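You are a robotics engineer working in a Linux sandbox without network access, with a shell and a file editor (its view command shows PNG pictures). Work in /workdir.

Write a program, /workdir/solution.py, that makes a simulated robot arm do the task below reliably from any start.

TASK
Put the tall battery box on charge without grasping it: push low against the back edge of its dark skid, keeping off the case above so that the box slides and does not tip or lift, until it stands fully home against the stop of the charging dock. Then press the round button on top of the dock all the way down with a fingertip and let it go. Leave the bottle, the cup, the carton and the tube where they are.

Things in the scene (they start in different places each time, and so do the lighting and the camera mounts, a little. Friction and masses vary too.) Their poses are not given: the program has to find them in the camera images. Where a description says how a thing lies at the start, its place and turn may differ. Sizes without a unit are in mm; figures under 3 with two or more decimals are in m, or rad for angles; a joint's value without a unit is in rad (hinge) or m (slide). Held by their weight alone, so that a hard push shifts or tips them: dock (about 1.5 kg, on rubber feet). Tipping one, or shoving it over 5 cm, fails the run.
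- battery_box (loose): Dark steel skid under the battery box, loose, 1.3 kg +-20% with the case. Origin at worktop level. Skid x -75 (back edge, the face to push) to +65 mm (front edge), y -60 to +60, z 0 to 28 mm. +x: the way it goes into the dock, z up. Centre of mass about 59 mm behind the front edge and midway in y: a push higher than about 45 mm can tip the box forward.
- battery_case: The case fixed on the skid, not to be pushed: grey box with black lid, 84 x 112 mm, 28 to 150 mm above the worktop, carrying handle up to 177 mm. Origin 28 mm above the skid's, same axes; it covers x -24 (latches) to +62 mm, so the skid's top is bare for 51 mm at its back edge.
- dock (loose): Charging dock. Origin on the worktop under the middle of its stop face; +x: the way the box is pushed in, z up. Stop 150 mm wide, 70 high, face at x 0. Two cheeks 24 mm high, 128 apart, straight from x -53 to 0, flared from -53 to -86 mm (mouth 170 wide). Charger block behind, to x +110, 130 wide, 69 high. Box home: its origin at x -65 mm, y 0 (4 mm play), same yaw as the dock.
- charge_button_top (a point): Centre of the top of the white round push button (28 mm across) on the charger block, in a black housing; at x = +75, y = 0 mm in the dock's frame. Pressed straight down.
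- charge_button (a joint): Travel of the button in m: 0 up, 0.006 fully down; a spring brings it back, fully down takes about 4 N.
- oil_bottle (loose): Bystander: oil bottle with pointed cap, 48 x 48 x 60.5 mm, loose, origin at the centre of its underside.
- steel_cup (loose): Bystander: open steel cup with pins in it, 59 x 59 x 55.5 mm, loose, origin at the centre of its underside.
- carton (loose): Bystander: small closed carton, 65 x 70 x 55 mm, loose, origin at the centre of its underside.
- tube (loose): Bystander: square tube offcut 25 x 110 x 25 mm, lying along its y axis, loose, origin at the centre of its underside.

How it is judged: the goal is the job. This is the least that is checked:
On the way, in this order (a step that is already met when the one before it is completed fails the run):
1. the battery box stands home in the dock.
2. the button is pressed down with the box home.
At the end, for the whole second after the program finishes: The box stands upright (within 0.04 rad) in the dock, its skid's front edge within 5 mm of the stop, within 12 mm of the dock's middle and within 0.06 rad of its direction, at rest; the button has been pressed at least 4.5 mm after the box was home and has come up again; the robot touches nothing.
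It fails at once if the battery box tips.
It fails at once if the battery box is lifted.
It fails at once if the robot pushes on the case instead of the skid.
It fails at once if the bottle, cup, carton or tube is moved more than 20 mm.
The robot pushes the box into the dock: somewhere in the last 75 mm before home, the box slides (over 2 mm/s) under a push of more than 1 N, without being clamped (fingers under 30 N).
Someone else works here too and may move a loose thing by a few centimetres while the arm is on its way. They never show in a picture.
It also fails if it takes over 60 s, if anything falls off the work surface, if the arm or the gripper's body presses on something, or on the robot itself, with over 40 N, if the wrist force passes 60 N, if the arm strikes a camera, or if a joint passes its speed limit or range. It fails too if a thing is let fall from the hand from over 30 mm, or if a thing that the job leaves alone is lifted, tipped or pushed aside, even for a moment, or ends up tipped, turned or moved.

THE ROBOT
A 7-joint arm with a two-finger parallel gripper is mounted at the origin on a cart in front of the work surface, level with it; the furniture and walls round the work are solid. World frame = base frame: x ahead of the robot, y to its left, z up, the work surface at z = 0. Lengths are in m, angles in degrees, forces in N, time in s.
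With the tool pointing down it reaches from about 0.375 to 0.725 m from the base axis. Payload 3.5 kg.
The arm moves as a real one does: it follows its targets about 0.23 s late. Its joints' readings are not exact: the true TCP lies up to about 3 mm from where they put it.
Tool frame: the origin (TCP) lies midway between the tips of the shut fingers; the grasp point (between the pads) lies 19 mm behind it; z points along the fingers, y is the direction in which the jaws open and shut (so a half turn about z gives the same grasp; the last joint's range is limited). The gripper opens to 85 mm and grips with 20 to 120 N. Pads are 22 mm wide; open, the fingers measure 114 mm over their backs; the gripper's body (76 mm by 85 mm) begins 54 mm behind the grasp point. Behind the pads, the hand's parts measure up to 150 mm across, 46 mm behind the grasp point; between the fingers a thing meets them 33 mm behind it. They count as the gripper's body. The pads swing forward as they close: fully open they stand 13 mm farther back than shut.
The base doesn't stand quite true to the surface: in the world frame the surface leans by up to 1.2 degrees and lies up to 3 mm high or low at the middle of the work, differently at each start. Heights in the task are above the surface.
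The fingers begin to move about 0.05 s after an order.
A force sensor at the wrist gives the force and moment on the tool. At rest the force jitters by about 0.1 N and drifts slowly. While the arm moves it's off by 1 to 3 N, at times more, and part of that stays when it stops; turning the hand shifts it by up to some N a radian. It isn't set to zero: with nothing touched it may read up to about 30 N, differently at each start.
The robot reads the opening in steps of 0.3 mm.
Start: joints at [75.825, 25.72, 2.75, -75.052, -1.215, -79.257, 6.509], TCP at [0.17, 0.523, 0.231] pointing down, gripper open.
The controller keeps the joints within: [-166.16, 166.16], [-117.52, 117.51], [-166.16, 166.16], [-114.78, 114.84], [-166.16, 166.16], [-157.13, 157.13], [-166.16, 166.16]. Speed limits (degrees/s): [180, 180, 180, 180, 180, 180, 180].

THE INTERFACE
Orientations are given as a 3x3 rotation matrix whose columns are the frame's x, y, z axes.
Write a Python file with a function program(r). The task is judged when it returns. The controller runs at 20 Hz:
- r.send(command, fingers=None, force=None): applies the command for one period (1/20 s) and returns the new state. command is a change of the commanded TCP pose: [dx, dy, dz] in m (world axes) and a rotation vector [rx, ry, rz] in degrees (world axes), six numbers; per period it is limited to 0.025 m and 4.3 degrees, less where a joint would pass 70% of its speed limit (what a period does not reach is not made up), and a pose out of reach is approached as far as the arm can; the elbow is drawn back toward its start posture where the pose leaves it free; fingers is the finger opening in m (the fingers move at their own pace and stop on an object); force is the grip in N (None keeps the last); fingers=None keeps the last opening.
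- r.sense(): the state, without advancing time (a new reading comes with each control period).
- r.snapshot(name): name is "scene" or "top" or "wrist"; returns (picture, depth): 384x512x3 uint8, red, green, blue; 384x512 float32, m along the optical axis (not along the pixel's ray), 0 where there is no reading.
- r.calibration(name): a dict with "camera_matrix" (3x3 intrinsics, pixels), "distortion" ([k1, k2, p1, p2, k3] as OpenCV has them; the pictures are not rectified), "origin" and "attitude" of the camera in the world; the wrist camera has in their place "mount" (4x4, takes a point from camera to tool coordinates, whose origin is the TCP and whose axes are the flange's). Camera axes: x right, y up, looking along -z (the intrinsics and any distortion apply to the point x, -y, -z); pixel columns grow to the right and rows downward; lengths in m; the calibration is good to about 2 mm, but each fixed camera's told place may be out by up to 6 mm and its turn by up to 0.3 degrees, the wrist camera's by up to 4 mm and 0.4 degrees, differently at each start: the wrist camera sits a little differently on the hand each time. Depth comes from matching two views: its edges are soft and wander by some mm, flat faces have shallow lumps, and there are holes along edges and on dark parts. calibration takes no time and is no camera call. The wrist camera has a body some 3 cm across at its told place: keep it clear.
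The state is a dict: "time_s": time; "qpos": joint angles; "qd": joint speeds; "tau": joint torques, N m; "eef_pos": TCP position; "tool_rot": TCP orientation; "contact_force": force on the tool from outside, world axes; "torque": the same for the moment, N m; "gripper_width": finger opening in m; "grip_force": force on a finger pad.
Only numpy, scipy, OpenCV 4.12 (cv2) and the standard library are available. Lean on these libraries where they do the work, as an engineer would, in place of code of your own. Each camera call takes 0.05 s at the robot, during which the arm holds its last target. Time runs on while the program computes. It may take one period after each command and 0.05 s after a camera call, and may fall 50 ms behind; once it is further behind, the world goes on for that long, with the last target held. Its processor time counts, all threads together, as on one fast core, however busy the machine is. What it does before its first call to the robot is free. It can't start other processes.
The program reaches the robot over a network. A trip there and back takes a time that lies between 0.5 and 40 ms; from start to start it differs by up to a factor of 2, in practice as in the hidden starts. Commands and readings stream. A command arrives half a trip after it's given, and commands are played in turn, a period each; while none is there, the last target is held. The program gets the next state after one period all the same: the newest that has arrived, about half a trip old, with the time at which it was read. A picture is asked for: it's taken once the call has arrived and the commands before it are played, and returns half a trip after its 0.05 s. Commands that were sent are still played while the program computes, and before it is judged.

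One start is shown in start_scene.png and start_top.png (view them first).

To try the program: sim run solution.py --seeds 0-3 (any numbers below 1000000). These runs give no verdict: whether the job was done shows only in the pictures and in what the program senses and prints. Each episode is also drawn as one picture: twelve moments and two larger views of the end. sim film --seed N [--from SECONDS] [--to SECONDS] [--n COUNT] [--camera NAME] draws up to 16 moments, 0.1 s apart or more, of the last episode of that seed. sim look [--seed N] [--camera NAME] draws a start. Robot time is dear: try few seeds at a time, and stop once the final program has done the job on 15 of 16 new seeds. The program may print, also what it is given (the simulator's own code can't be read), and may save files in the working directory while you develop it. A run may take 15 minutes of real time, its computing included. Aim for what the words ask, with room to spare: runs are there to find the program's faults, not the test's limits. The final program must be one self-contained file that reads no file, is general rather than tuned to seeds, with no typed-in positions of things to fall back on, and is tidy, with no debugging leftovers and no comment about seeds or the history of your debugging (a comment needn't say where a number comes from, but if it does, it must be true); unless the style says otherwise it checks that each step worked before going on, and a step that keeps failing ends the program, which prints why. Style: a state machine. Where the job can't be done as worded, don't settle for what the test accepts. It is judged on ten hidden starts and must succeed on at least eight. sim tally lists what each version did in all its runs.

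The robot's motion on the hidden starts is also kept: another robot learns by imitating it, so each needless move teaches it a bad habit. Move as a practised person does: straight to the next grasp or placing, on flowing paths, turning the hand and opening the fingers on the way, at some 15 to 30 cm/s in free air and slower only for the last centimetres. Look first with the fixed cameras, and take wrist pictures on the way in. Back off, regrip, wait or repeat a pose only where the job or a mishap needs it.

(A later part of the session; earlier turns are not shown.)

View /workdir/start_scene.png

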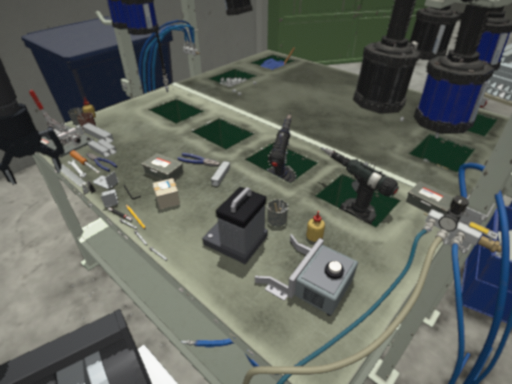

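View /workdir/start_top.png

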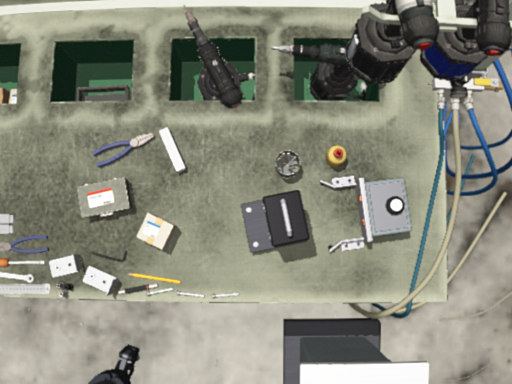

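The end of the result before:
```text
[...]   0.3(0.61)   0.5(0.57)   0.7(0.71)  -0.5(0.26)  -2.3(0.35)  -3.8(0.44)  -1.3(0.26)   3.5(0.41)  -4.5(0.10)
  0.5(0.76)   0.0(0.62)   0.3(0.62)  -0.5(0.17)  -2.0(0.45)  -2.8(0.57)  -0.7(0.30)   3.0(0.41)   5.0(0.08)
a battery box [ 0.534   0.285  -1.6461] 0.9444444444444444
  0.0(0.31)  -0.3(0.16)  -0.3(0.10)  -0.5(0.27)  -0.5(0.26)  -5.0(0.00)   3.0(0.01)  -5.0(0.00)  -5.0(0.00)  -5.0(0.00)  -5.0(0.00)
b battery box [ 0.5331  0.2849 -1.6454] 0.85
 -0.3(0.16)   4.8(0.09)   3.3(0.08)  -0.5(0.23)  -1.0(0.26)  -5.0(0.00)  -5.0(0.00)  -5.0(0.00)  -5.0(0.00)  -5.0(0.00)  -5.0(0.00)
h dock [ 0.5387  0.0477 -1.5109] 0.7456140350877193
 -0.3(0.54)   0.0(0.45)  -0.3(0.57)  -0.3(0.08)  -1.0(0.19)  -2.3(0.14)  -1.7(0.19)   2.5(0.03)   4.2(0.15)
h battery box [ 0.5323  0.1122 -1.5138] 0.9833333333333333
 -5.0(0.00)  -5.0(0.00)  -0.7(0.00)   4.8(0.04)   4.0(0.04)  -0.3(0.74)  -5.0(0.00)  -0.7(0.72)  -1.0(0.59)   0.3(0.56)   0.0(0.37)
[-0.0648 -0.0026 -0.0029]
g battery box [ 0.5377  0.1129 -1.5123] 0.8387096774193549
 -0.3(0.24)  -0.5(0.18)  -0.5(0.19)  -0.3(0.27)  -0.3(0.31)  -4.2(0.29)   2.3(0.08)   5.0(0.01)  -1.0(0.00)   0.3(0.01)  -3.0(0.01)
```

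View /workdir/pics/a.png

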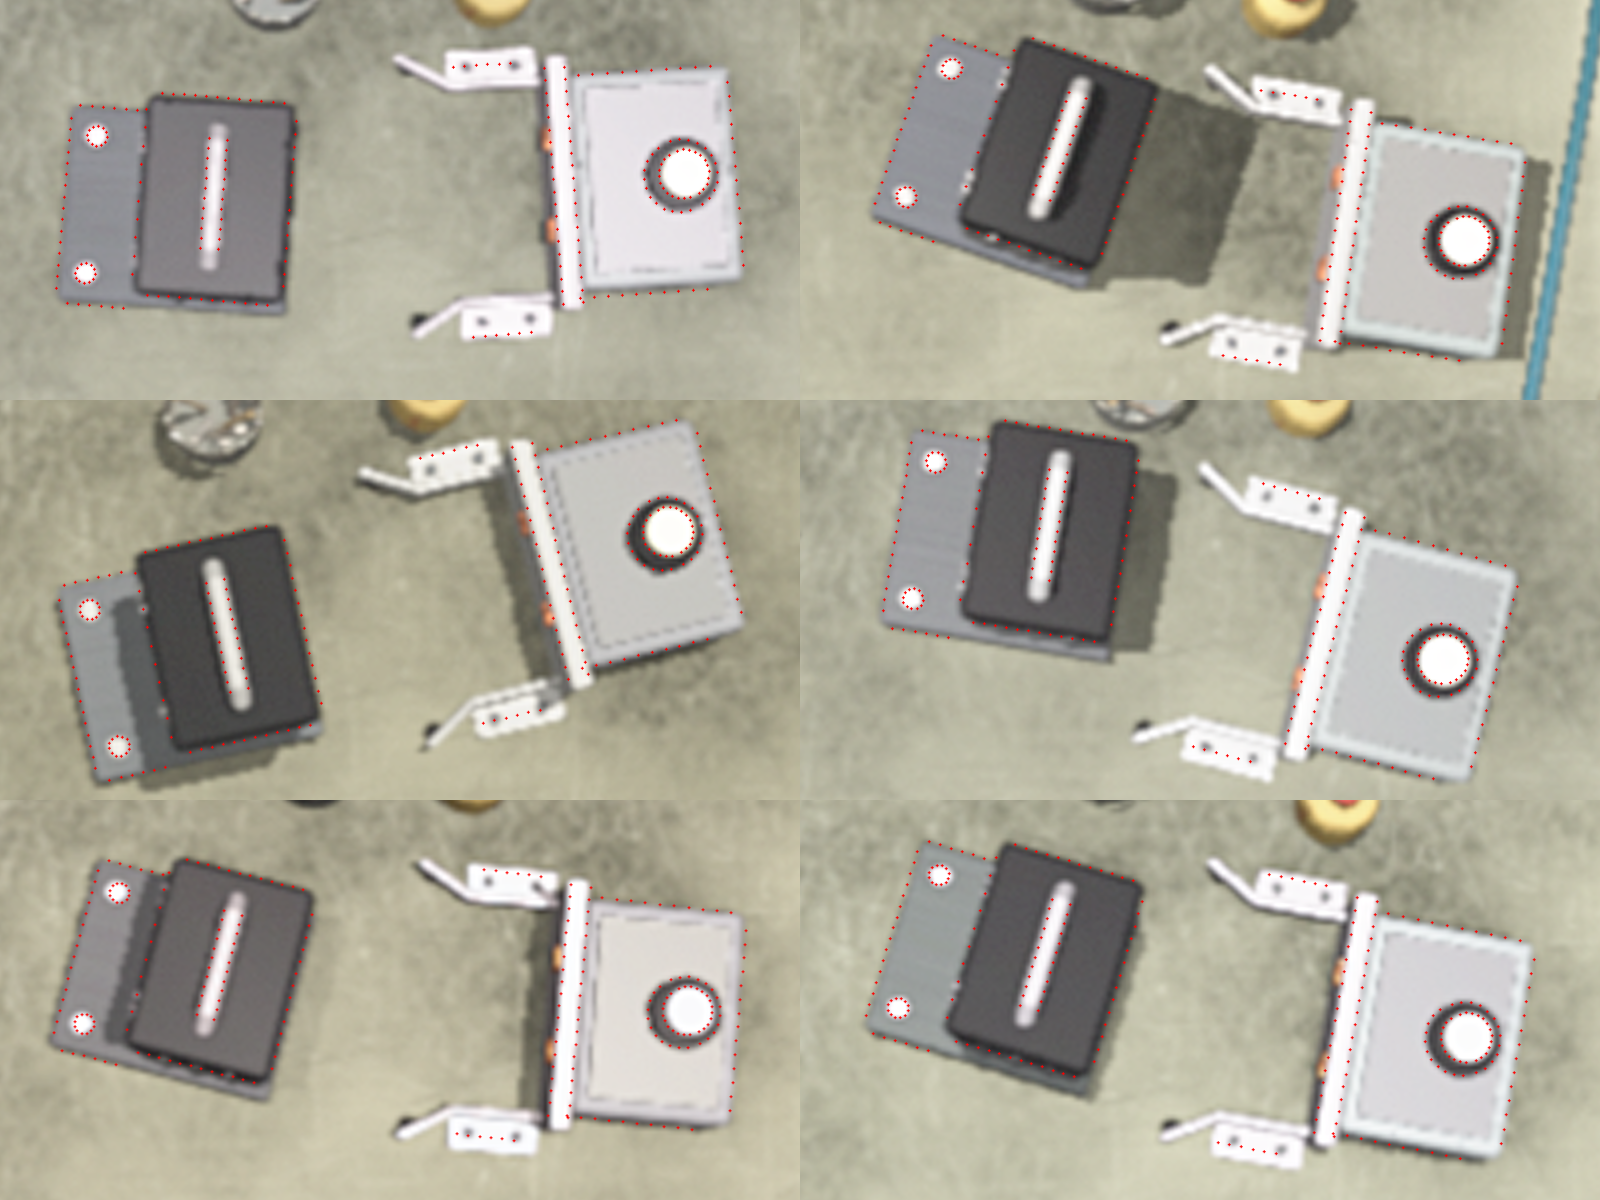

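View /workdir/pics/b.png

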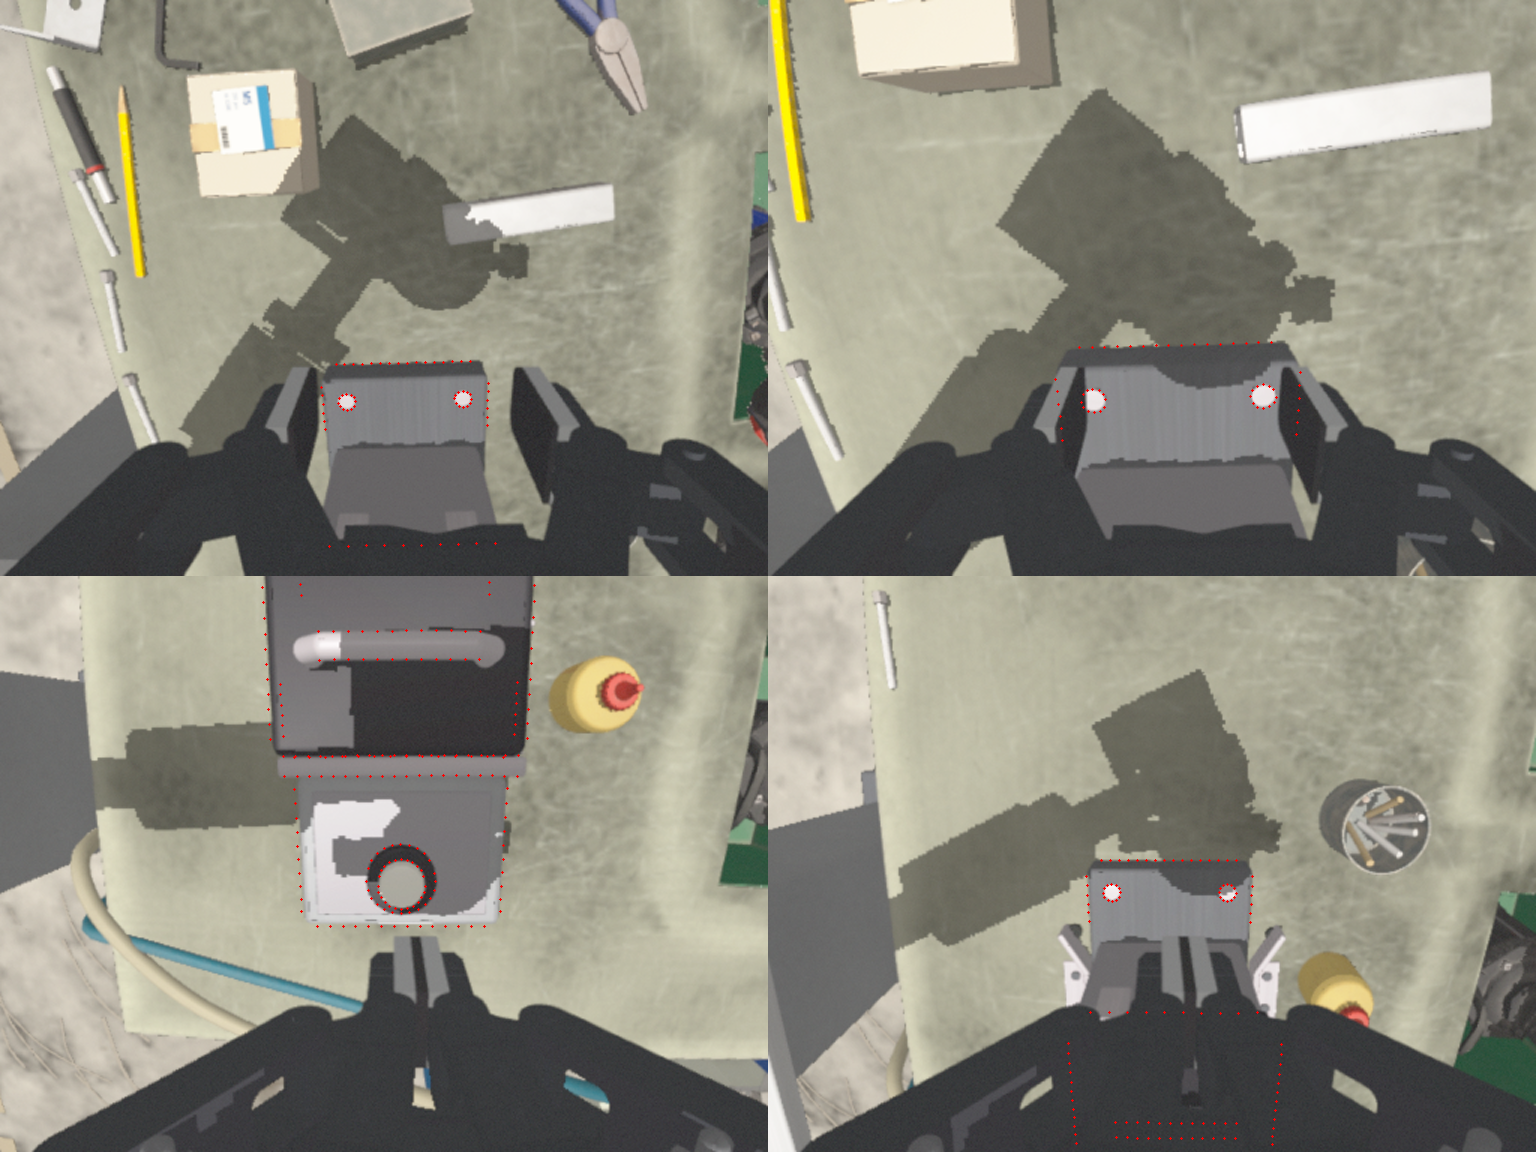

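```bash
cd /workdir; python - <<'E'
s=open('part1.py').read()
s=s.replace("mirrored(line((0.100, 0.065), (0.020, 0.065), 0.067, 0.0, EITHER, 10)),  # block","mirrored(line((0.100, 0.0635), (0.020, 0.0635), 0.067, 0.067, EITHER, 10)),  # block")
s=s.replace("line((0.110, -0.055), (0.110, 0.055), 0.067, 0.0, EITHER, 14)","line((0.109, -0.055), (0.109, 0.055), 0.067, 0.067, EITHER, 14)")
s=s.replace("(-0.012, 0.084), (-0.048, 0.084)","(-0.012, 0.089), (-0.048, 0.089)").replace("contrast + 0.25","contrast + 0.5")
open('part1.py','w').write(s)
E
cat > t2.py <<'E'
from t1 import *
d=pickle.load(open('data/p5262.pkl','rb')); c=d['cal']['top']; cam=Camera(c); tb=None
for p in d['pics']:
    if p[1]!='top': continue
    v=View(cam,*p[2],c['attitude'],c['origin'],tb); tb=v.table
    b=v.find(BOX); sb=v.support; k=v.find(DOCK); s=p[3]; h=np.r_[s['eef_pos'][:2],np.arctan2(-s['tool_rot'][1,0],-s['tool_rot'][0,0])]
    print(p[0],b,round(sb,2),k,round(v.support,2),None if b is None else relative(h,b),None if b is None or k is None else relative(k,b))
rng=np.random.default_rng(0)
for i in range(6):
    d=pickle.load(open(f'data/g{i}.pkl','rb')); c=d['top_c'];cam=Camera(c);v=View(cam,*d['top'],c['attitude'],c['origin'])
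    for m in (BOX,DOCK):
        b=v.find(m); s0=v.support; S=[]
        for j in range(100):
            a=rng.uniform(0,7); r=rng.uniform(.012,.05); q=v.track(m,b+[r*np.cos(a),r*np.sin(a),rng.normal()*.05])
            if q is None or apart(q,b)>.003: S.append(v.support)
        print(m.name,b,round(s0,2),np.sort(S)[-4:])
E
OMP_NUM_THREADS=1 python t1.py | head -21; OMP_NUM_THREADS=1 python t2.py
```

```text
[ 0.5266  0.2817 -1.6637] [ 0.539   0.0628 -1.5355] 0.96 1.0 [-0.2193 -0.0046 -0.1282] [ 0.0001 -0.0001 -0.0002] [0.007 0.007 0.016 0.016 0.011]
[ 0.5776  0.1833 -1.9397] [ 0.5338 -0.0037 -1.7775] 0.85 1.0 [-0.192   0.0045 -0.1622] [ 0.0001  0.     -0.0016] [0.005 0.004 0.015 0.015 0.011]
[ 0.5295  0.2939 -1.3705] [ 0.5768  0.091  -1.342 ] 0.82 1.0 [-0.2083 -0.0001 -0.0285] [ 0.      0.0001 -0.0018] [0.005 0.005 0.014 0.015 0.011]
[ 0.5763  0.2829 -1.7318] [ 0.523   0.1089 -1.8152] 0.85 1.0 [-0.1817  0.0096  0.0835] [ 0.0001 -0.      0.0013] [0.004 0.005 0.014 0.014 0.009]
[ 0.5576  0.2692 -1.8451] [ 0.5366  0.0482 -1.6797] 0.85 1.0 [-0.222  -0.0031 -0.1655] [ 0.     -0.      0.0019] [0.005 0.004 0.015 0.015 0.01 ]
[ 0.5837  0.2559 -1.8975] [ 0.5452  0.0675 -1.7795] 1.0 1.0 [-0.1923 -0.0015 -0.1181] [-0.0001  0.0001 -0.0016] [0.004 0.004 0.013 0.014 0.01 ]
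skidback sideL sideR boltL boltR lidF lidB lidL lidR hF hB
  1.5(0.11)   1.5(0.18)   0.0(0.19)   0.5(0.41)   0.5(0.40)   1.5(0.54)   0.3(0.30)  -0.3(0.44)   0.5(0.44)  -0.5(0.48)  -0.3(0.45)
  3.0(0.07)   1.7(0.10)   0.7(0.30)   0.0(0.31)  -0.3(0.33)   0.3(0.34)  -1.3(0.47)  -0.5(0.64)  -0.5(0.37)   1.7(1.01)   0.5(0.87)
  4.2(0.24)   0.3(0.11)   3.5(0.21)   0.3(0.32)   0.3(0.30)  -0.7(0.57)  -0.3(0.30)   0.3(0.62)  -0.3(0.39)   1.3(0.80)   0.5(0.87)
  2.8(0.09)   2.0(0.08)   1.0(0.25)   0.3(0.31)   0.3(0.31)   1.3(0.27)  -0.7(0.47)   0.5(0.59)   0.3(0.46)   1.3(0.92)   0.7(0.77)
  4.2(0.25)   1.0(0.23)   1.0(0.32)  -0.3(0.31)   0.3(0.33)   1.3(0.46)   0.7(0.16)   1.0(0.49)   1.5(0.55)   0.7(0.65)  -0.3(0.73)
  0.3(0.13)   1.5(0.16)   1.3(0.35)   0.3(0.36)   0.3(0.38)   0.5(0.43)  -0.5(0.49)   0.5(0.52)   0.5(0.37)  -0.3(0.80)   1.3(0.75)
button housing stop0 stop12 L R end feetL feetR
  0.3(0.61)   0.0(0.55)   0.3(0.60)  -1.0(0.23)  -0.3(0.38)   0.3(0.40)  -0.3(0.29)   1.3(0.42)   0.0(0.29)
  0.7(0.95)   0.5(0.59)   0.5(0.31)  -0.7(0.22)  -0.5(0.34)   1.5(0.51)  -0.3(0.49)   1.0(0.46)   0.3(0.23)
  0.3(0.83)   0.5(0.66)   0.5(0.54)  -0.5(0.26)   0.5(0.31)   1.0(0.62)  -0.3(0.29)   0.5(0.40)   1.0(0.27)
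  1.0(0.88)   0.3(0.62)   0.5(0.35)  -0.7(0.17)   0.5(0.38)   1.0(0.37)  -0.3(0.32)   0.5(0.28)   1.5(0.24)
  0.5(0.61)   0.5(0.57)   1.0(0.78)  -0.5(0.28)  -0.3(0.37)   1.0(0.50)  -0.5(0.27)   1.0(0.41)   1.3(0.25)
  0.5(0.76)   0.0(0.63)   0.5(0.65)  -0.7(0.17)   0.0(0.45)   1.3(0.64)   0.0(0.31)   0.5(0.41)   0.3(0.21)
a battery box [ 0.5338  0.285  -1.6469] 0.9444444444444444
start [ 0.5266  0.2817 -1.6648] 0.95 [ 0.5389  0.0629 -1.5363] 1.0 [0.1188 0.4153 0.2215] [-0.2191 -0.0048 -0.1285]
a [ 0.5266  0.2817 -1.6623] 0.92 [ 0.539   0.0627 -1.5349] 1.0 [ 0.1606 -0.0009  0.0197] [-0.2192 -0.0045 -0.1273]
b [ 0.5266  0.2816 -1.6627] 0.93 [ 0.539   0.0628 -1.5353] 1.0 [ 0.1056 -0.0009  0.02  ] [-0.2191 -0.0046 -0.1273]
c [ 0.5266  0.2816 -1.6622] 0.89 [ 0.5389  0.0627 -1.5356] 1.0 [ 0.1056 -0.001   0.0204] [-0.2192 -0.0046 -0.1266]
d [ 0.5181  0.2327 -1.7055] 0.93 [ 0.539   0.0627 -1.5361] 1.0 [ 0.0902 -0.0039 -0.0235] [-0.1706 -0.015  -0.1694]
e [ 0.5293  0.1542 -1.5427] 0.87 [ 0.5371  0.0602 -1.5091] 1.0 [ 0.0893 -0.0046 -0.0255] [-0.0943 -0.002  -0.0336]
f [ 0.5316  0.1115 -1.5329] 0.93 [ 0.5379  0.0462 -1.5299] 0.87 [ 0.0884 -0.0044 -0.02  ] [-0.0655 -0.0036 -0.003 ]
g [ 0.5309  0.1107 -1.54  ] 0.9 [ 0.5377  0.0457 -1.5269] 0.87 [ 0.1008 -0.0052 -0.0242] [-0.0652 -0.0039 -0.0131]
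h [ 0.5312  0.1107 -1.5399] 0.98 None 0.98 [-0.1218 -0.0045 -0.0239] None
i [ 0.5311  0.1106 -1.5442] 0.96 None 0.96 [-0.1218 -0.0046 -0.0281] None
j [ 0.531   0.1105 -1.5402] 0.96 None 0.96 [-0.122  -0.0054 -0.0222] None
battery box [ 0.5266  0.2817 -1.6637] 0.96 [0.7742 0.8468 0.8468 0.9113]
dock [ 0.539   0.0628 -1.5355] 1.0 [0.8433 0.8433 0.8881 0.9701]
battery box [ 0.5776  0.1833 -1.9397] 0.85 [0.5444 0.5604 0.5645 0.6016]
dock [ 0.5338 -0.0037 -1.7775] 1.0 [0.9254 0.9552 0.9552 0.9552]
battery box [ 0.5295  0.2939 -1.3705] 0.82 [0.6016 0.6098 0.6694 0.9274]
dock [ 0.5768  0.091  -1.342 ] 1.0 [0.9104 0.9478 0.9478 0.9776]
battery box [ 0.5763  0.2829 -1.7318] 0.85 [0.7581 0.7823 0.7903 0.7984]
dock [ 0.523   0.1089 -1.8152] 1.0 [0.6791 0.791  0.806  0.9254]
battery box [ 0.5576  0.2692 -1.8451] 0.85 [0.7581 0.7805 0.7823 0.7823]
dock [ 0.5366  0.0482 -1.6797] 1.0 [0.903  0.9328 0.9552 0.9776]
battery box [ 0.5837  0.2559 -1.8975] 1.0 [0.7339 0.7419 0.7661 0.8145]
dock [ 0.5452  0.0675 -1.7795] 1.0 [0.8881 0.8881 0.9328 0.9478]
```

```bash
cd /workdir; python - <<'E'
s=open('part1.py').read()
a=s.index('    def find(self, model):'); b=s.index('    def align(')
s=s[:a]+'''    def locate(self, model, guess=None):
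        """The thing's pose, or None. Heights propose and confirm it; edges make it exact."""
        guesses = [g for g in self.propose(model)
                   if guess is None or abs(wrap(g[2] - guess[2])) < np.pi / 4]
        guesses = [g for g in guesses if self.agreement(model, g) > 0.6]
        if guess is not None:
            guesses.append(guess)
        fits = [self.align(model.edges, g, 0.014, 0.1) for g in guesses]
        if not fits:
            return None
        pose, _ = max(fits, key=lambda fit: fit[1])
        for shift, turn in ((0.004, 0.04), (0.001, 0.01)):
            pose, strength = self.align(model.edges, pose, shift, turn)
        return pose if strength > 0.15 and self.agreement(model, pose) > 0.75 else None

    def propose(self, model):
        """Four quarter turns on every patch with the height and size of the thing's roof."""
        middle, roof = model.roof
        at_roof = self.valid & (abs(self.height - roof) < 0.014)
        mask = cv2.morphologyEx(at_roof.astype(np.uint8), cv2.MORPH_CLOSE, np.ones((3, 3)))
        mask = cv2.morphologyEx(mask, cv2.MORPH_OPEN, np.ones((3, 3)))
        count, labels, stats, _ = cv2.connectedComponentsWithStats(mask)
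        for label in range(1, count):
            if stats[label, cv2.CC_STAT_AREA] < 100:
                continue
            patch = self.points[(labels == label) & at_roof][:, :2].astype(np.float32)
            centre, size, angle = cv2.minAreaRect(patch)
            if min(size) > 0.05 and max(size) < 0.19:
                for yaw in np.radians(angle + np.arange(0, 360, 90)):
                    yield compose(np.r_[centre, yaw], [-middle, 0, 0])

    def agreement(self, model, pose):
        """The share of the thing's unhidden top that has the depth this pose calls for."""
        pixels, distance = self.project(place(pose, model.tops, self.table))
        measured = cv2.remap(self.depth, pixels[None], None, cv2.INTER_NEAREST)[0]
        excess = (measured - distance)[measured > 0]
        excess = excess[excess > -0.012]
        return (excess < 0.012).mean() if len(excess) >= 12 else 0.0

    def room_behind(self, box):
        """The free length of table behind the skid, in the lane that the fingers need."""
        low = self.valid & (self.height > 0.008) & (self.height < 0.07)
        x, y = ((self.points[low][:, :2] - box[:2]) @ rot2(box[2])).T
        gaps = np.sort(SKID_BACK - x[(abs(y) < 0.055) & (x < SKID_BACK - 0.010)])
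        return gaps[20] if len(gaps) > 20 else np.inf

'''+s[b:]
s=s.replace("Also returns the share of the visible samples that then lie on an edge.","Also returns the mean strength, 0 to 1, of the edges under the visible samples.")
s=s.replace('''        rows = np.arange(len(xy))
        best = strength[rows, index].sum(1).argmax()
        return compose(pose, moves[best]), (contrast[rows, index[best]] > 0.06).mean()
''','''        scores = strength[np.arange(len(xy)), index].mean(1)
        return compose(pose, moves[scores.argmax()]), scores.max()
''')
s=s.replace('''# blocks: (x from, x to, half width, height), low to high; roof: (x of middle, height).
Model = namedtuple("Model", "name blocks roof edges")
''','''def face(x_from, x_to, half_width, z):
    """A grid of points on a level face."""
    x, y = np.meshgrid(np.arange(x_from, x_to, 0.008), np.linspace(-half_width, half_width, 13))
    return np.c_[x.ravel(), y.ravel(), np.full(x.size, z)]


# tops: points on the upper faces; roof: the main upper face's (x of middle, height).
Model = namedtuple("Model", "tops roof edges")
''')
s=s.replace('''Model("battery box",
            [(SKID_BACK, SKID_FRONT, 0.060, 0.028), (-0.022, 0.062, 0.056, 0.150)],''','''Model(np.vstack([face(-0.070, -0.028, 0.054, 0.028), face(-0.016, 0.058, 0.050, 0.150)]),''')
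s=s.replace('''Model("dock",
             [(0.0, 0.110, 0.065, 0.069), (0.0, 0.012, 0.075, 0.070), (0.06, 0.09, 0.015, 0.086)],''','''Model(face(0.006, 0.104, 0.058, 0.069),''')
open('part1.py','w').write(s)
E
cat > t2.py <<'E'
from t1 import *
d=pickle.load(open('data/p5262.pkl','rb')); c=d['cal']['top']; cam=Camera(c); tb=None;b=k=None
def q(v,m,p): return None if p is None else (p,round(v.align(m.edges,p,.001,.01)[1],2).item(),round(float(v.agreement(m,p)),2))
for p in d['pics']:
    if p[1]!='top': continue
    t=time.time();v=View(cam,*p[2],c['attitude'],c['origin'],tb); tb=v.table
    b1=v.locate(BOX,b);k1=v.locate(DOCK,k);t=time.time()-t
    b=b if b1 is None else b1;k=k if k1 is None else k1
    print(p[0],q(v,BOX,b1),q(v,DOCK,k1),round(t,3))
rng=np.random.default_rng(0)
for i in range(6):
    e=pickle.load(open(f'data/g{i}.pkl','rb')); c=e['top_c'];cam=Camera(c);v=View(cam,*e['top'],c['attitude'],c['origin'])
    for m in (BOX,DOCK):
        b=v.locate(m); S=[]
        for j in range(30):
            a=rng.uniform(0,7); r=rng.uniform(.005,.05); z=v.locate(m,b+[r*np.cos(a),r*np.sin(a),rng.normal()*.1]); S.append(1 if z is None else apart(z,b))
        print(q(v,m,b),np.sort(S)[-3:])
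c=d['cal']['wrist']; cam=Camera(c)
for tag,m,g in(('a',BOX,d['b']),('b',BOX,d['b']),('h',DOCK,compose(d['d'],[.012,0,0])),('h',BOX,compose(d['d'],[.012-.065,0,0]))):
    p=[p for p in d['pics'] if p[0]==tag and p[1]=='wrist'][0]; s=p[3]; M=c['mount'];t=time.time()
    v=View(cam,*p[2],s['tool_rot']@M[:3,:3],s['eef_pos']+s['tool_rot']@M[:3,3]); b=v.locate(m,g);t=time.time()-t; S=[]
    for j in range(40):
        a=rng.uniform(0,7); r=rng.uniform(.0,.04); z=v.locate(m,b+[r*np.cos(a),r*np.sin(a),rng.normal()*.02]); S.append((round(r*1e3),None if z is None else round(apart(z,b)*1e3)))
    print(tag,q(v,m,b),round(t,3),v.room_behind(b),sorted(S,key=lambda s:s[0]))
E
OMP_NUM_THREADS=1 python t2.py
```

```text
start (array([ 0.5266,  0.2816, -1.6639]), 0.36, 0.95) (array([ 0.5389,  0.0626, -1.5346]), 0.4, 0.94) 0.049
a (array([ 0.5265,  0.2816, -1.6639]), 0.34, 0.92) (array([ 0.5391,  0.0628, -1.5366]), 0.38, 0.95) 0.034
b (array([ 0.5266,  0.2816, -1.6639]), 0.34, 0.92) (array([ 0.5391,  0.0626, -1.5366]), 0.39, 0.96) 0.032
c (array([ 0.5266,  0.2816, -1.6639]), 0.35, 0.95) (array([ 0.5393,  0.0628, -1.5386]), 0.39, 0.92) 0.032
d (array([ 0.5183,  0.2327, -1.7055]), 0.37, 0.88) (array([ 0.5391,  0.0626, -1.5386]), 0.39, 0.95) 0.03
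e (array([ 0.5294,  0.1542, -1.5436]), 0.36, 0.97) (array([ 0.5369,  0.0602, -1.5106]), 0.39, 0.95) 0.029
f (array([ 0.5316,  0.1116, -1.5326]), 0.4, 0.95) (array([ 0.5378,  0.0464, -1.5296]), 0.35, 0.92) 0.026
g (array([ 0.531 ,  0.1108, -1.5406]), 0.38, 0.97) (array([ 0.5379,  0.0456, -1.5296]), 0.35, 0.93) 0.029
h (array([ 0.5312,  0.1106, -1.5426]), 0.37, 0.98) (array([ 0.5383,  0.0442, -1.5396]), 0.21, 1.0) 0.022
i (array([ 0.531 ,  0.1106, -1.5446]), 0.36, 0.94) None 0.017
j (array([ 0.5312,  0.1106, -1.5446]), 0.36, 0.99) (array([ 0.5384,  0.0442, -1.5296]), 0.21, 1.0) 0.019
(array([ 0.5265,  0.2816, -1.6634]), 0.36, 0.93) [0. 0. 0.]
(array([ 0.5391,  0.0627, -1.5378]), 0.4, 0.94) [0.     0.0002 0.0004]
(array([ 0.5777,  0.1833, -1.9412]), 0.38, 0.87) [0. 0. 0.]
(array([ 0.5334, -0.0037, -1.7744]), 0.4, 0.92) [0.     0.     0.0003]
(array([ 0.5295,  0.2939, -1.3685]), 0.36, 0.95) [0. 0. 0.]
(array([ 0.5769,  0.091 , -1.3431]), 0.43, 0.95) [0. 0. 0.]
(array([ 0.5764,  0.2827, -1.7309]), 0.36, 0.91) [0. 0. 0.]
(array([ 0.5229,  0.1088, -1.8138]), 0.38, 0.97) [0. 0. 0.]
(array([ 0.5576,  0.2693, -1.8443]), 0.35, 0.93) [0.     0.0002 0.0002]
(array([ 0.5366,  0.0481, -1.6817]), 0.42, 0.99) [0.     0.0001 0.0002]
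(array([ 0.5835,  0.256 , -1.897 ]), 0.4, 0.92) [0.     0.0002 0.0002]
(array([ 0.5456,  0.0673, -1.7829]), 0.42, 0.99) [0.     0.     0.0002]
a (array([ 0.5338,  0.2851, -1.6463]), 0.29, 1.0) 0.01 0.09957284856913796 [(0, 0), (1, 0), (1, 0), (4, 0), (5, 0), (5, 0), (7, 0), (7, 0), (11, 0), (11, 0), (12, 0), (13, 0), (14, 0), (15, 0), (18, 0), (22, 0), (22, None), (23, 0), (24, None), (24, None), (24, 3), (25, 2), (26, None), (26, None), (27, None), (27, None), (28, None), (30, None), (31, None), (32, None), (33, None), (33, None), (33, None), (34, None), (36, None), (36, None), (36, None), (37, None), (38, None), (39, None)]
b (array([ 0.5333,  0.2849, -1.6443]), 0.22, 1.0) 0.01 0.09575005033317856 [(0, 0), (1, 0), (2, 0), (3, 0), (4, 0), (4, 0), (4, 0), (6, 0), (6, 1), (6, 0), (9, 0), (10, 0), (10, 0), (11, 2), (11, 1), (12, 0), (14, 0), (14, 0), (14, 0), (15, 1), (15, 0), (17, None), (17, 0), (18, None), (18, None), (19, 0), (20, None), (24, None), (25, None), (25, None), (27, None), (27, None), (31, None), (33, None), (34, None), (35, None), (37, None), (37, None), (38, None), (39, None)]
h (array([ 0.5392,  0.0478, -1.5131]), 0.31, 1.0) 0.02 inf [(0, 0), (1, 0), (1, 0), (1, 0), (2, 0), (3, 0), (5, 0), (7, 0), (10, 0), (11, 0), (11, 0), (13, 0), (13, 0), (15, 0), (15, 0), (15, 0), (18, 0), (18, 0), (18, 0), (20, 0), (22, 0), (25, 0), (28, 0), (29, 0), (30, 0), (34, 0), (35, 0), (35, 0), (36, 0), (36, 0), (37, 0), (37, 0), (37, 0), (38, 0), (39, 0), (39, 0), (39, 0), (40, 0), (40, 0), (40, 0)]
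h (array([ 0.5321,  0.1122, -1.5135]), 0.38, 1.0) 0.013 inf [(2, 0), (2, 0), (3, 0), (5, 0), (6, 0), (6, 0), (7, 0), (7, 0), (9, 0), (11, 0), (12, 0), (12, 0), (13, 0), (13, 0), (15, 0), (15, 0), (16, 0), (16, 0), (17, 0), (18, 0), (18, 0), (19, 0), (21, 0), (22, 0), (23, 0), (26, 0), (27, 0), (27, 0), (28, 0), (30, 0), (31, 0), (32, 0), (33, 0), (36, 0), (36, 0), (37, 0), (37, 0), (38, 0), (39, 0), (39, 0)]
```

```bash
cd /workdir; sed -i 's/strength > 0.15/strength > 0.12/' part1.py; cat > part2.py <<'E'


# ---------------------------------------------------------------- arm

PERIOD = 0.05
LAG = 0.21                              # the arm follows its target this late
EXPOSURE = 0.05                         # a picture is this much older than the state after it


def planar(hand):
    return hand[[0, 1, 3]]


class Arm:
    """The hand, pointing down, as (x, y, z, yaw).

    Yaw is the direction of the tool's -x axis: the way it pushes, with the camera behind.
    """

    def __init__(self, robot):
        self.robot = robot
        self.cameras = {name: Camera(robot.calibration(name)) for name in ("top", "wrist")}
        self.twist = 0.0                # true yaw minus its reading
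        self.state = robot.sense()
        self.target = self.hand_of(self.state)
        self.states, self.targets = [self.state], [np.r_[self.time, self.target]]
        self.clock = self.time

    @property
    def time(self):
        return self.state["time_s"]

    @property
    def force(self):
        return self.state["contact_force"]

    @property
    def hand(self):
        return self.hand_of(self.state)

    def hand_of(self, state):
        axis = -state["tool_rot"][:, 0]
        return np.r_[state["eef_pos"], np.arctan2(axis[1], axis[0]) + self.twist]

    def add_twist(self, angle):
        self.twist += angle
        self.target[3] += angle

    def heading(self):
        """Where the hand will stand once it has caught up with its target."""
        log = np.array(self.targets[-20:])
        followed = [np.interp(self.time - LAG, log[:, 0], column) for column in log.T[1:]]
        return self.hand + log[-1, 1:] - followed

    def restart_clock(self):
        self.clock = self.time

    def tick(self, picture_next=False):
        """The time that the next step has to cover.

        A picture holds the target for a period; the steps before and after it make that up.
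        """
        due = self.time + (1.5 if picture_next else 1.0) * PERIOD
        span = np.clip(due - self.clock, 0.5 * PERIOD, 2 * PERIOD)
        self.clock = due
        return span

    def move(self, target, fingers=None):
        change = target - self.target
        change[:3] *= min(1.0, 0.024 / (np.linalg.norm(change[:3]) + 1e-9))
        change[3] = np.clip(wrap(change[3]), -0.07, 0.07)
        self.target = self.target + change
        self.targets.append(np.r_[self.time, self.targets[-1][1:] + change])
        self.state = self.robot.send(np.r_[change[:3], 0, 0, np.degrees(change[3])], fingers)
        self.states.append(self.state)

    def snapshot(self, name):
        """Picture, depth, and the TCP's position and attitude at the moment they were taken."""
        picture, depth = self.robot.snapshot(name)
        before, after = self.state, self.robot.sense()
        self.state = after
        span = max(after["time_s"] - before["time_s"], EXPOSURE)
        share = 1 - EXPOSURE / span
        position = before["eef_pos"] + share * (after["eef_pos"] - before["eef_pos"])
        turn = Rotation.from_matrix(after["tool_rot"] @ before["tool_rot"].T).as_rotvec()
        attitude = Rotation.from_rotvec(share * turn).as_matrix() @ before["tool_rot"]
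        return picture, depth, {"eef_pos": position, "tool_rot": attitude}

    def top_view(self, offset, table):
        """A view from the top camera, shifted by `offset`, and the hand at that moment."""
        picture, depth, state = self.snapshot("top")
        camera = self.cameras["top"]
        told = camera.calibration
        view = View(camera, picture, depth, told["attitude"], told["origin"] + offset, table)
        return view, self.hand_of(state)

    def wrist_view(self):
        """A view from the wrist camera, and the hand at that moment."""
        picture, depth, state = self.snapshot("wrist")
        camera = self.cameras["wrist"]
        mount = camera.calibration["mount"]
        tool = Rotation.from_euler("z", self.twist).as_matrix() @ state["tool_rot"]
        view = View(camera, picture, depth, tool @ mount[:3, :3],
                    state["eef_pos"] + tool @ mount[:3, 3])
        return view, self.hand_of(state)


class Glide:
    """A flowing move of the hand that rounds the corners of a polygon, which may be re-aimed."""

    TOP_SPEED, SPEED_UP, SLOW_DOWN, CORNERING = 0.27, 0.6, 0.4, 0.6

    def __init__(self, corners, end_speed, start_speed=0.0):
        self.corners = self.unwrapped(corners)
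        self.wanted = self.corners.copy()
        count = len(corners)
        knots = np.r_[0, 0, np.linspace(0, 1, count - 1), 1, 1]
        self.basis = BSpline(knots, np.eye(count), 2)
        self.stations = np.linspace(0, 1, 300)
        points = self.basis(self.stations) @ self.corners[:, :3]
        legs = np.diff(points, axis=0)
        lengths = np.linalg.norm(legs, axis=1) + 1e-9
        self.distances = np.r_[0, np.cumsum(lengths)]
        bend = np.linalg.norm(np.gradient(legs / lengths[:, None], axis=0), axis=1) / lengths
        limits = np.r_[np.minimum(self.CORNERING / (bend + 1e-9), self.TOP_SPEED ** 2),
                       end_speed ** 2]
        braking = 2 * self.SLOW_DOWN * self.distances
        self.limits = np.sqrt(np.minimum.accumulate((limits + braking)[::-1])[::-1] - braking)
        self.travelled, self.speed = 0.0, start_speed

    @staticmethod
    def unwrapped(corners):
        corners = np.array(corners)
        corners[:, 3] = np.unwrap(corners[:, 3])
        return corners

    @property
    def left(self):
        return self.distances[-1] - self.travelled

    @property
    def off_aim(self):
        return np.linalg.norm((self.wanted - self.corners) * [1, 1, 1, 0.1], axis=1).max()

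    def aim(self, corners):
        """New corners, the first one apart; the path drifts over to them."""
        self.wanted = self.unwrapped(np.vstack([self.corners[0], corners[1:]]))

    def advance(self, span, room=np.inf):
        """The next target; the move brakes so as to go no farther than `room`."""
        self.corners += (self.wanted - self.corners) * min(
            span / 0.15, 0.1 * span / (self.off_aim + 1e-9))
        ahead = self.travelled + 0.5 * self.speed * span
        room = max(room, 0.0)
        self.speed = min(self.speed + self.SPEED_UP * span,
                         np.interp(ahead, self.distances, self.limits),
                         np.sqrt(2 * self.SPEED_UP * room))
        self.travelled += min(self.speed * span, self.left, room)
        return self.basis(np.interp(self.travelled, self.distances, self.stations)) @ self.corners


# ---------------------------------------------------------------- the job

PUSH_OPENING = 0.070
PUSH_HEIGHT = 0.004                     # of the TCP; the parted fingertips stand 8 mm higher
PAD = 0.011                             # half the width of a finger
TOUCH = SKID_BACK - PAD                 # x of the TCP in the box's frame while it pushes
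CLEAR_HEIGHT = 0.225                    # over the box's handle
LOW_STRETCH = 0.075                     # the end of the approach, down among the things
PUSH_SPEED, SEAT_SPEED, PRESS_SPEED = 0.07, 0.012, 0.012
TRIES = 3


def steer(front, step):
    """The next pose of the middle of the skid's front edge, in the dock's frame.

    Pushed by two fingers, the front edge can run a little askew of the box's heading. That
    takes up small offsets; the box is turned toward the dock's axis only for larger ones.
    """
    x, y, yaw = front
    course = -np.arctan(1.2 * y / max(THROAT - x, 0.025))
    heading = np.clip(course - np.clip(course, -0.15, 0.15), -0.5, 0.5)
    direction = yaw + np.clip(course - yaw, -0.22, 0.22)
    turn = np.clip((heading - yaw) / 0.03, -6.0, 6.0)
    return front + step * np.array([np.cos(direction), np.sin(direction), turn])


class Job:
    """The state machine: each state is a method that returns the next state, or None."""

    def __init__(self, robot):
        self.arm = Arm(robot)
        self.box = self.dock = self.table = None
        self.top_offset = np.zeros(3)   # corrects the top camera's told place
        self.registered = False         # whether the wrist camera has supplied that correction
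        self.standoff = 0.020           # how far behind the skid the fingers come down
        self.looked = 0.0
        self.setbacks = 0

    def run(self):
        state = self.survey
        while state is not None:
            print(f"{self.arm.time:5.1f} s  {state.__name__}")
            self.arm.restart_clock()
            state = state()

    def setback(self, reason, remedy):
        self.setbacks += 1
        if self.setbacks >= TRIES or self.arm.time > 45:
            raise Failure(reason)
        print(f"         {reason}; trying again")
        return remedy

    def spot(self, frame, x, height):
        """The hand on the x axis of `frame`, facing along it."""
        return np.r_[place(frame, [x, 0, height], self.table), frame[2]]

    def nudged(self, back, up):
        """The hand's target, drawn back and raised."""
        hand = self.arm.target
        return hand + [-back * np.cos(hand[3]), -back * np.sin(hand[3]), up, 0]

    def height(self, hand):
        return hand[2] - level(self.table, hand[:2])

    def follow(self, glide, fingers=None):
        while glide.left > 1e-6:
            self.arm.move(glide.advance(self.arm.tick()), fingers)

    def look(self):
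        """Update box and dock from the top camera; returns the box as seen from the hand."""
        view, hand = self.arm.top_view(self.top_offset, self.table)
        self.table, self.looked = view.table, self.arm.time
        box, dock = view.locate(BOX, self.box), view.locate(DOCK, self.dock)
        if dock is not None:
            same = self.dock is not None and apart(dock, self.dock) < 0.002
            self.dock = compose(self.dock, relative(self.dock, dock) / 2) if same else dock
        if box is None:
            return None
        self.box = box
        return relative(planar(hand), box)

    def register(self):
        """See the skid from the wrist, and shift the top camera's world to agree with it."""
        view, hand = self.arm.wrist_view()
        seen = view.locate(BOX, self.box)
        if seen is None or apart(seen, self.box) > 0.02:
            return False
        room = view.room_behind(seen)
        if room < 2 * PAD + 0.010:
            raise Failure("there is no room for the fingers behind the skid")
        self.standoff = min(0.020, room / 2 - PAD)
        twist = wrap(self.box[2] - seen[2])
        shift = compose(planar(hand) + [0, 0, twist], relative(planar(hand), seen)) - self.box
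        shift[2] = 0
        rise = level(view.table, hand[:2]) - level(self.table, hand[:2])
        self.arm.add_twist(twist)
        self.top_offset += [shift[0], shift[1], rise]
        self.table = self.table + [0, 0, rise]
        self.box, self.dock = self.box + shift, self.dock + shift
        return True

    # States

    def survey(self):
        """Find box and dock from above."""
        for _ in range(TRIES):
            self.look()
            if self.box is not None and self.dock is not None:
                return self.approach
        raise Failure(f"the {'battery box' if self.box is None else 'dock'} is not to be seen")

    def approach(self):
        """Fly to the back of the skid and come down behind it, watching the box."""
        arm = self.arm
        start = arm.target.copy()
        top = min(self.height(start), CLEAR_HEIGHT)

        def corners():
            down = TOUCH - self.standoff
            return [start, self.spot(self.box, down - 0.12 * top, top),
                    self.spot(self.box, down, 0.07), self.spot(self.box, down, PUSH_HEIGHT),
                    self.spot(self.box, TOUCH - 0.003, PUSH_HEIGHT)]

        glide = Glide(corners(), end_speed=0.04)
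        unloaded, misses = arm.force, 0
        while glide.left > 1e-6:
            in_sight = (abs(relative(self.box, planar(arm.hand))[1]) < 0.012
                        and self.height(arm.hand) < 0.18)
            wrist_due = in_sight and not self.registered and arm.time > self.looked
            top_due = arm.time - self.looked > 0.4
            settled = self.registered and glide.off_aim < 0.012
            room = np.inf if settled else glide.left - LOW_STRETCH
            arm.move(glide.advance(arm.tick(wrist_due or top_due), room), PUSH_OPENING)
            if glide.left > LOW_STRETCH:
                unloaded = arm.force
            elif arm.force[2] - unloaded[2] > 8:
                return self.setback("the fingers came down on something", self.back_off)
            if wrist_due:
                self.registered = self.register()
                misses += not self.registered
                if misses > 2 * TRIES:
                    raise Failure("the wrist camera does not find the skid")
            if top_due or (wrist_due and not self.registered):
                self.look()
            if arm.time > 50:
                raise Failure("the hand does not get behind the box")
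            glide.aim(corners())
        return self.push

    def push(self):
        """Steer the box into the dock, and creep the last bit until the stop is felt."""
        arm = self.arm
        front = np.array([SKID_FRONT - TOUCH, relative(planar(arm.heading()), self.box)[1], 0.0])
        speed, loads, unloaded = 0.04, [], arm.force
        deadline = arm.time + 10
        while arm.time < deadline:
            coming = arm.heading()
            pose = relative(self.dock, compose(planar(coming), front))
            gap = -relative(self.dock, compose(planar(arm.hand), front))[0]
            loads.append((unloaded - arm.force)[:2] @ rot2(self.dock[2])[:, 0])
            if gap < 0.005 and len(loads) > 12:
                if loads[-1] - np.median(loads[-12:-2]) > 2.2 or gap < -0.005:
                    return self.cross
            elif len(loads) > 12 and min(loads[-2:]) - np.median(loads[8:]) > 6:
                return self.setback("the box jams on its way in", self.back_off)

            top_due = arm.time - self.looked > 0.4 and gap > 0.008
            span = arm.tick(top_due)
            speed = min(speed + 0.1 * span, max(SEAT_SPEED, min(PUSH_SPEED, -2.5 * (pose[0] + 0.002))))
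            goal = compose(compose(self.dock, steer(pose, speed * span)), -front)
            change = goal - planar(coming)
            target = arm.target + [change[0], change[1], self.table[:2] @ change[:2], change[2]]
            arm.move(target)
            if top_due:
                self.box = compose(planar(arm.hand), front - [SKID_FRONT, 0, 0])
                held = self.look()
                if held is None:
                    continue
                if abs(compose(held, [SKID_BACK, 0, 0])[1]) > 0.018 or abs(held[2]) > 0.15:
                    return self.setback("the box has left the fingers", self.back_off)
                front[:2] += 0.6 * (compose(held, [SKID_FRONT, 0, 0]) - front)[:2]
        return self.setback("the box does not reach the stop", self.back_off)

    def back_off(self):
        """Leave the skid backward and upward, and look again."""
        rise = max(0.09 - self.height(self.arm.target), 0.02)
        self.follow(Glide([self.arm.target, self.nudged(0.02, 0), self.nudged(0.02, rise)], 0.02))
        self.look()
        return self.approach

    def cross(self):
        """Leave the skid, fly over the box to the button, and see on the way that it is home."""
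        arm = self.arm
        start = arm.target.copy()
        behind, risen = self.nudged(0.024, 0), self.nudged(0.016, CLEAR_HEIGHT)

        def corners():
            return [start, behind, risen, self.spot(self.dock, BUTTON[0], CLEAR_HEIGHT + 0.01),
                    self.spot(self.dock, BUTTON[0], BUTTON[2] + 0.008)]

        glide = Glide(corners(), end_speed=PRESS_SPEED, start_speed=0.04)
        checked, misses = False, 0
        while glide.left > 1e-6:
            due = not checked and relative(self.dock, planar(arm.hand))[0] > BUTTON[0] - 0.03
            room = np.inf if checked and glide.off_aim < 0.01 else glide.left - 0.05
            arm.move(glide.advance(arm.tick(due), room), 0.0 if checked else None)
            if not due:
                continue
            view, hand = arm.wrist_view()
            dock = view.locate(DOCK, self.dock)
            box = None if dock is None else view.locate(BOX, compose(dock, [-SKID_FRONT, 0, 0]))
            if box is None:
                misses += 1
                if misses >= TRIES:
                    return self.setback("the box is not seen in the dock", self.climb)
                continue
            x, y, yaw = relative(dock, compose(box, [SKID_FRONT, 0, 0]))
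            print(f"         box {-x * 1e3:.1f} mm from the stop, {y * 1e3:.1f} mm off the middle,"
                  f" turned {yaw:.3f} rad")
            if x < -0.003 or abs(y) > 0.009 or abs(yaw) > 0.045:
                return self.setback("the box is not home", self.climb)
            self.dock, self.table, checked = dock, view.table, True
            glide.aim(corners())
        return self.press

    def climb(self):
        """Get above the box's handle, to go back behind the box."""
        rise = max(CLEAR_HEIGHT - self.height(self.arm.target), 0.01)
        self.follow(Glide([self.arm.target, self.nudged(0, rise / 2), self.nudged(0, rise)], 0.02),
                    PUSH_OPENING)
        return self.approach

    def press(self):
        """Press until the button's soft spring gives way to its hard end."""
        arm = self.arm
        heights, forces = [], []
        while self.height(arm.hand) > BUTTON[2] - 0.014:
            arm.move(self.nudged(0, -PRESS_SPEED * arm.tick()))
            heights.append(self.height(arm.hand))
            forces.append(arm.force[2])
            free = [f for f, h in zip(forces, heights) if h > BUTTON[2] + 0.003] or forces[:1]
            loads = np.array(forces) - np.median(free)
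            if loads[-1] > 7:
                touched = np.flatnonzero(loads < 0.8)[-1]
                self.stroke = heights[touched] - heights[-1]
                return self.release
        self.stroke = 0.0
        return self.release

    def release(self):
        """Lift off the button, and check that it went down and that the hand is free."""
        arm = self.arm
        pressed = arm.force[2]
        self.follow(Glide([arm.target, self.nudged(0, 0.025), self.nudged(0, 0.05)], 0.02, 0.04))
        for _ in range(4):
            arm.move(arm.target)
        print(f"         button pressed {self.stroke * 1e3:.1f} mm")
        if self.stroke < 0.004:
            return self.setback("the button did not go down", self.aim_again)
        if pressed - arm.force[2] < 5:
            raise Failure("the hand is not free of the button")
        return None

    def aim_again(self):
        """Find the button anew from the wrist and come down to it."""
        arm = self.arm
        self.follow(Glide([arm.target, self.nudged(0, 0.03), self.nudged(0, 0.06)], 0.02),
                    PUSH_OPENING)
        view, _ = arm.wrist_view()
        dock = view.locate(DOCK, self.dock)
        if dock is None:
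            raise Failure("the wrist camera does not find the button")
        self.dock, self.table = dock, view.table
        self.follow(Glide([arm.target, self.spot(dock, BUTTON[0], BUTTON[2] + 0.06),
                           self.spot(dock, BUTTON[0], BUTTON[2] + 0.008)], PRESS_SPEED), 0.0)
        return self.press


def program(r):
    try:
        Job(r).run()
        print("The battery box is on charge.")
    except Failure as failure:
        print(f"Stopped: {failure}.")
E
cat part1.py part2.py > solution.py
cat > dev.py <<'E'
import sys,pickle,time,traceback,numpy as np
S={}
exec(open('/workdir/solution.py').read(),S)
class Rec:
    def __init__(s,r): s.r=r;s.log=[];s.pics=[];s.ev=[]
    def sense(s): return s.r.sense()
    def calibration(s,n): return s.r.calibration(n)
    def send(s,c,f=None,force=None):
        st=s.r.send(c,f,force); s.log.append((np.array(c),st,s.job.arm.target.copy(),sys._getframe(2).f_code.co_name)); return st
    def snapshot(s,n):
        b=s.r.sense(); p=s.r.snapshot(n); s.pics.append((n,p,b,s.r.sense())); return p
def program(r):
    R=Rec(r); s0=r.sense(); J=S['Job']; job=R.job=J(R)
    for nm in('look','register'):
        def w(f=getattr(job,nm),nm=nm):
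            o=f(); R.ev.append((nm,job.arm.time,o,job.box,job.dock,job.top_offset.copy(),job.arm.twist,job.table)); return o
        setattr(job,nm,w)
    try: job.run(); print('OK')
    except Exception: traceback.print_exc(file=sys.stdout)
    key='%d'%(R.ev[0][3][0]*1e4)+'_%d'%(R.ev[0][4][1]*1e4)
    R.pics.append(('scene',r.snapshot('scene'),None,r.sense()))
    pickle.dump(dict(log=R.log,pics=R.pics,ev=R.ev,s0=s0,cal={n:r.calibration(n) for n in('top','wrist','scene')}),open(f'/workdir/data/r{key}.pkl','wb')); print(key)
E
cat > show.py <<'E'
import sys,pickle,numpy as np
from solution import *
np.set_printoptions(precision=1,suppress=True,linewidth=170)
d=pickle.load(open(f'data/r{sys.argv[1]}.pkl','rb')); K=np.array([1e3,1e3,57.3])
print('s0',d['s0']['eef_pos']*1e3)
for n,t,o,b,k,off,tw,tb in d['ev']: print(n,round(t,2),'held',o*K if isinstance(o,np.ndarray) else o,'box',b*K,'dock',k*K,'front',relative(k,compose(b,[.065,0,0]))*K,off*1e3,round(tw*57.3,2))
if len(sys.argv)>2:
  for i,(c,s,t,n) in enumerate(d['log']):
    if i%int(sys.argv[2])==0: print(n,round(s['time_s'],2),(c*[1e3,1e3,1e3,1,1,1])[[0,1,2,5]],s['eef_pos']*1e3,(s['eef_pos']-t[:3])*1e3,s['contact_force']-d['s0']['contact_force'],round(s['gripper_width']*1e3))
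E
sim run dev.py --seeds 0-2
```

```text
seed 0: ran (11.84 s)
  peaks (forces smoothed over 0.04 s; joint_speed as a share of its limit): {'wrist_N': 17.51, 'joint_speed': 0.21}
  printed:
      0.0 s  survey
      0.1 s  approach
      3.1 s  push
      5.6 s  cross
             box -0.8 mm from the stop, 1.1 mm off the middle, turned -0.004 rad
      8.2 s  press
      9.7 s  release
             button pressed 6.8 mm
    OK
    5763_1089
seed 1: ran (4.59 s)
  peaks (forces smoothed over 0.04 s; joint_speed as a share of its limit): {'wrist_N': 1.12, 'joint_speed': 0.27}
  printed:
      0.0 s  survey
      0.1 s  approach
    Traceback (most recent call last):
      File "/workdir/dev.py", line 18, in program
        try: job.run(); print('OK')
             ~~~~~~~^^
      File "<string>", line 456, in run
      File "<string>", line 554, in approach
    Failure: the wrist camera does not find the skid
    5295_908
seed 2: ran (12.25 s)
  peaks (forces smoothed over 0.04 s; joint_speed as a share of its limit): {'wrist_N': 16.37, 'joint_speed': 0.2}
  printed:
      0.0 s  survey
      0.1 s  approach
      3.3 s  push
      6.1 s  cross
             box -1.0 mm from the stop, 1.7 mm off the middle, turned 0.004 rad
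      8.8 s  press
     10.2 s  release
             button pressed 6.6 mm
    OK
    5777_-38
seed 0 drawn, picture: /workdir/pics/film_10_0.png
seed 1 drawn, picture: /workdir/pics/film_10_1.png
seed 2 drawn, picture: /workdir/pics/film_10_2.png
3 run
```

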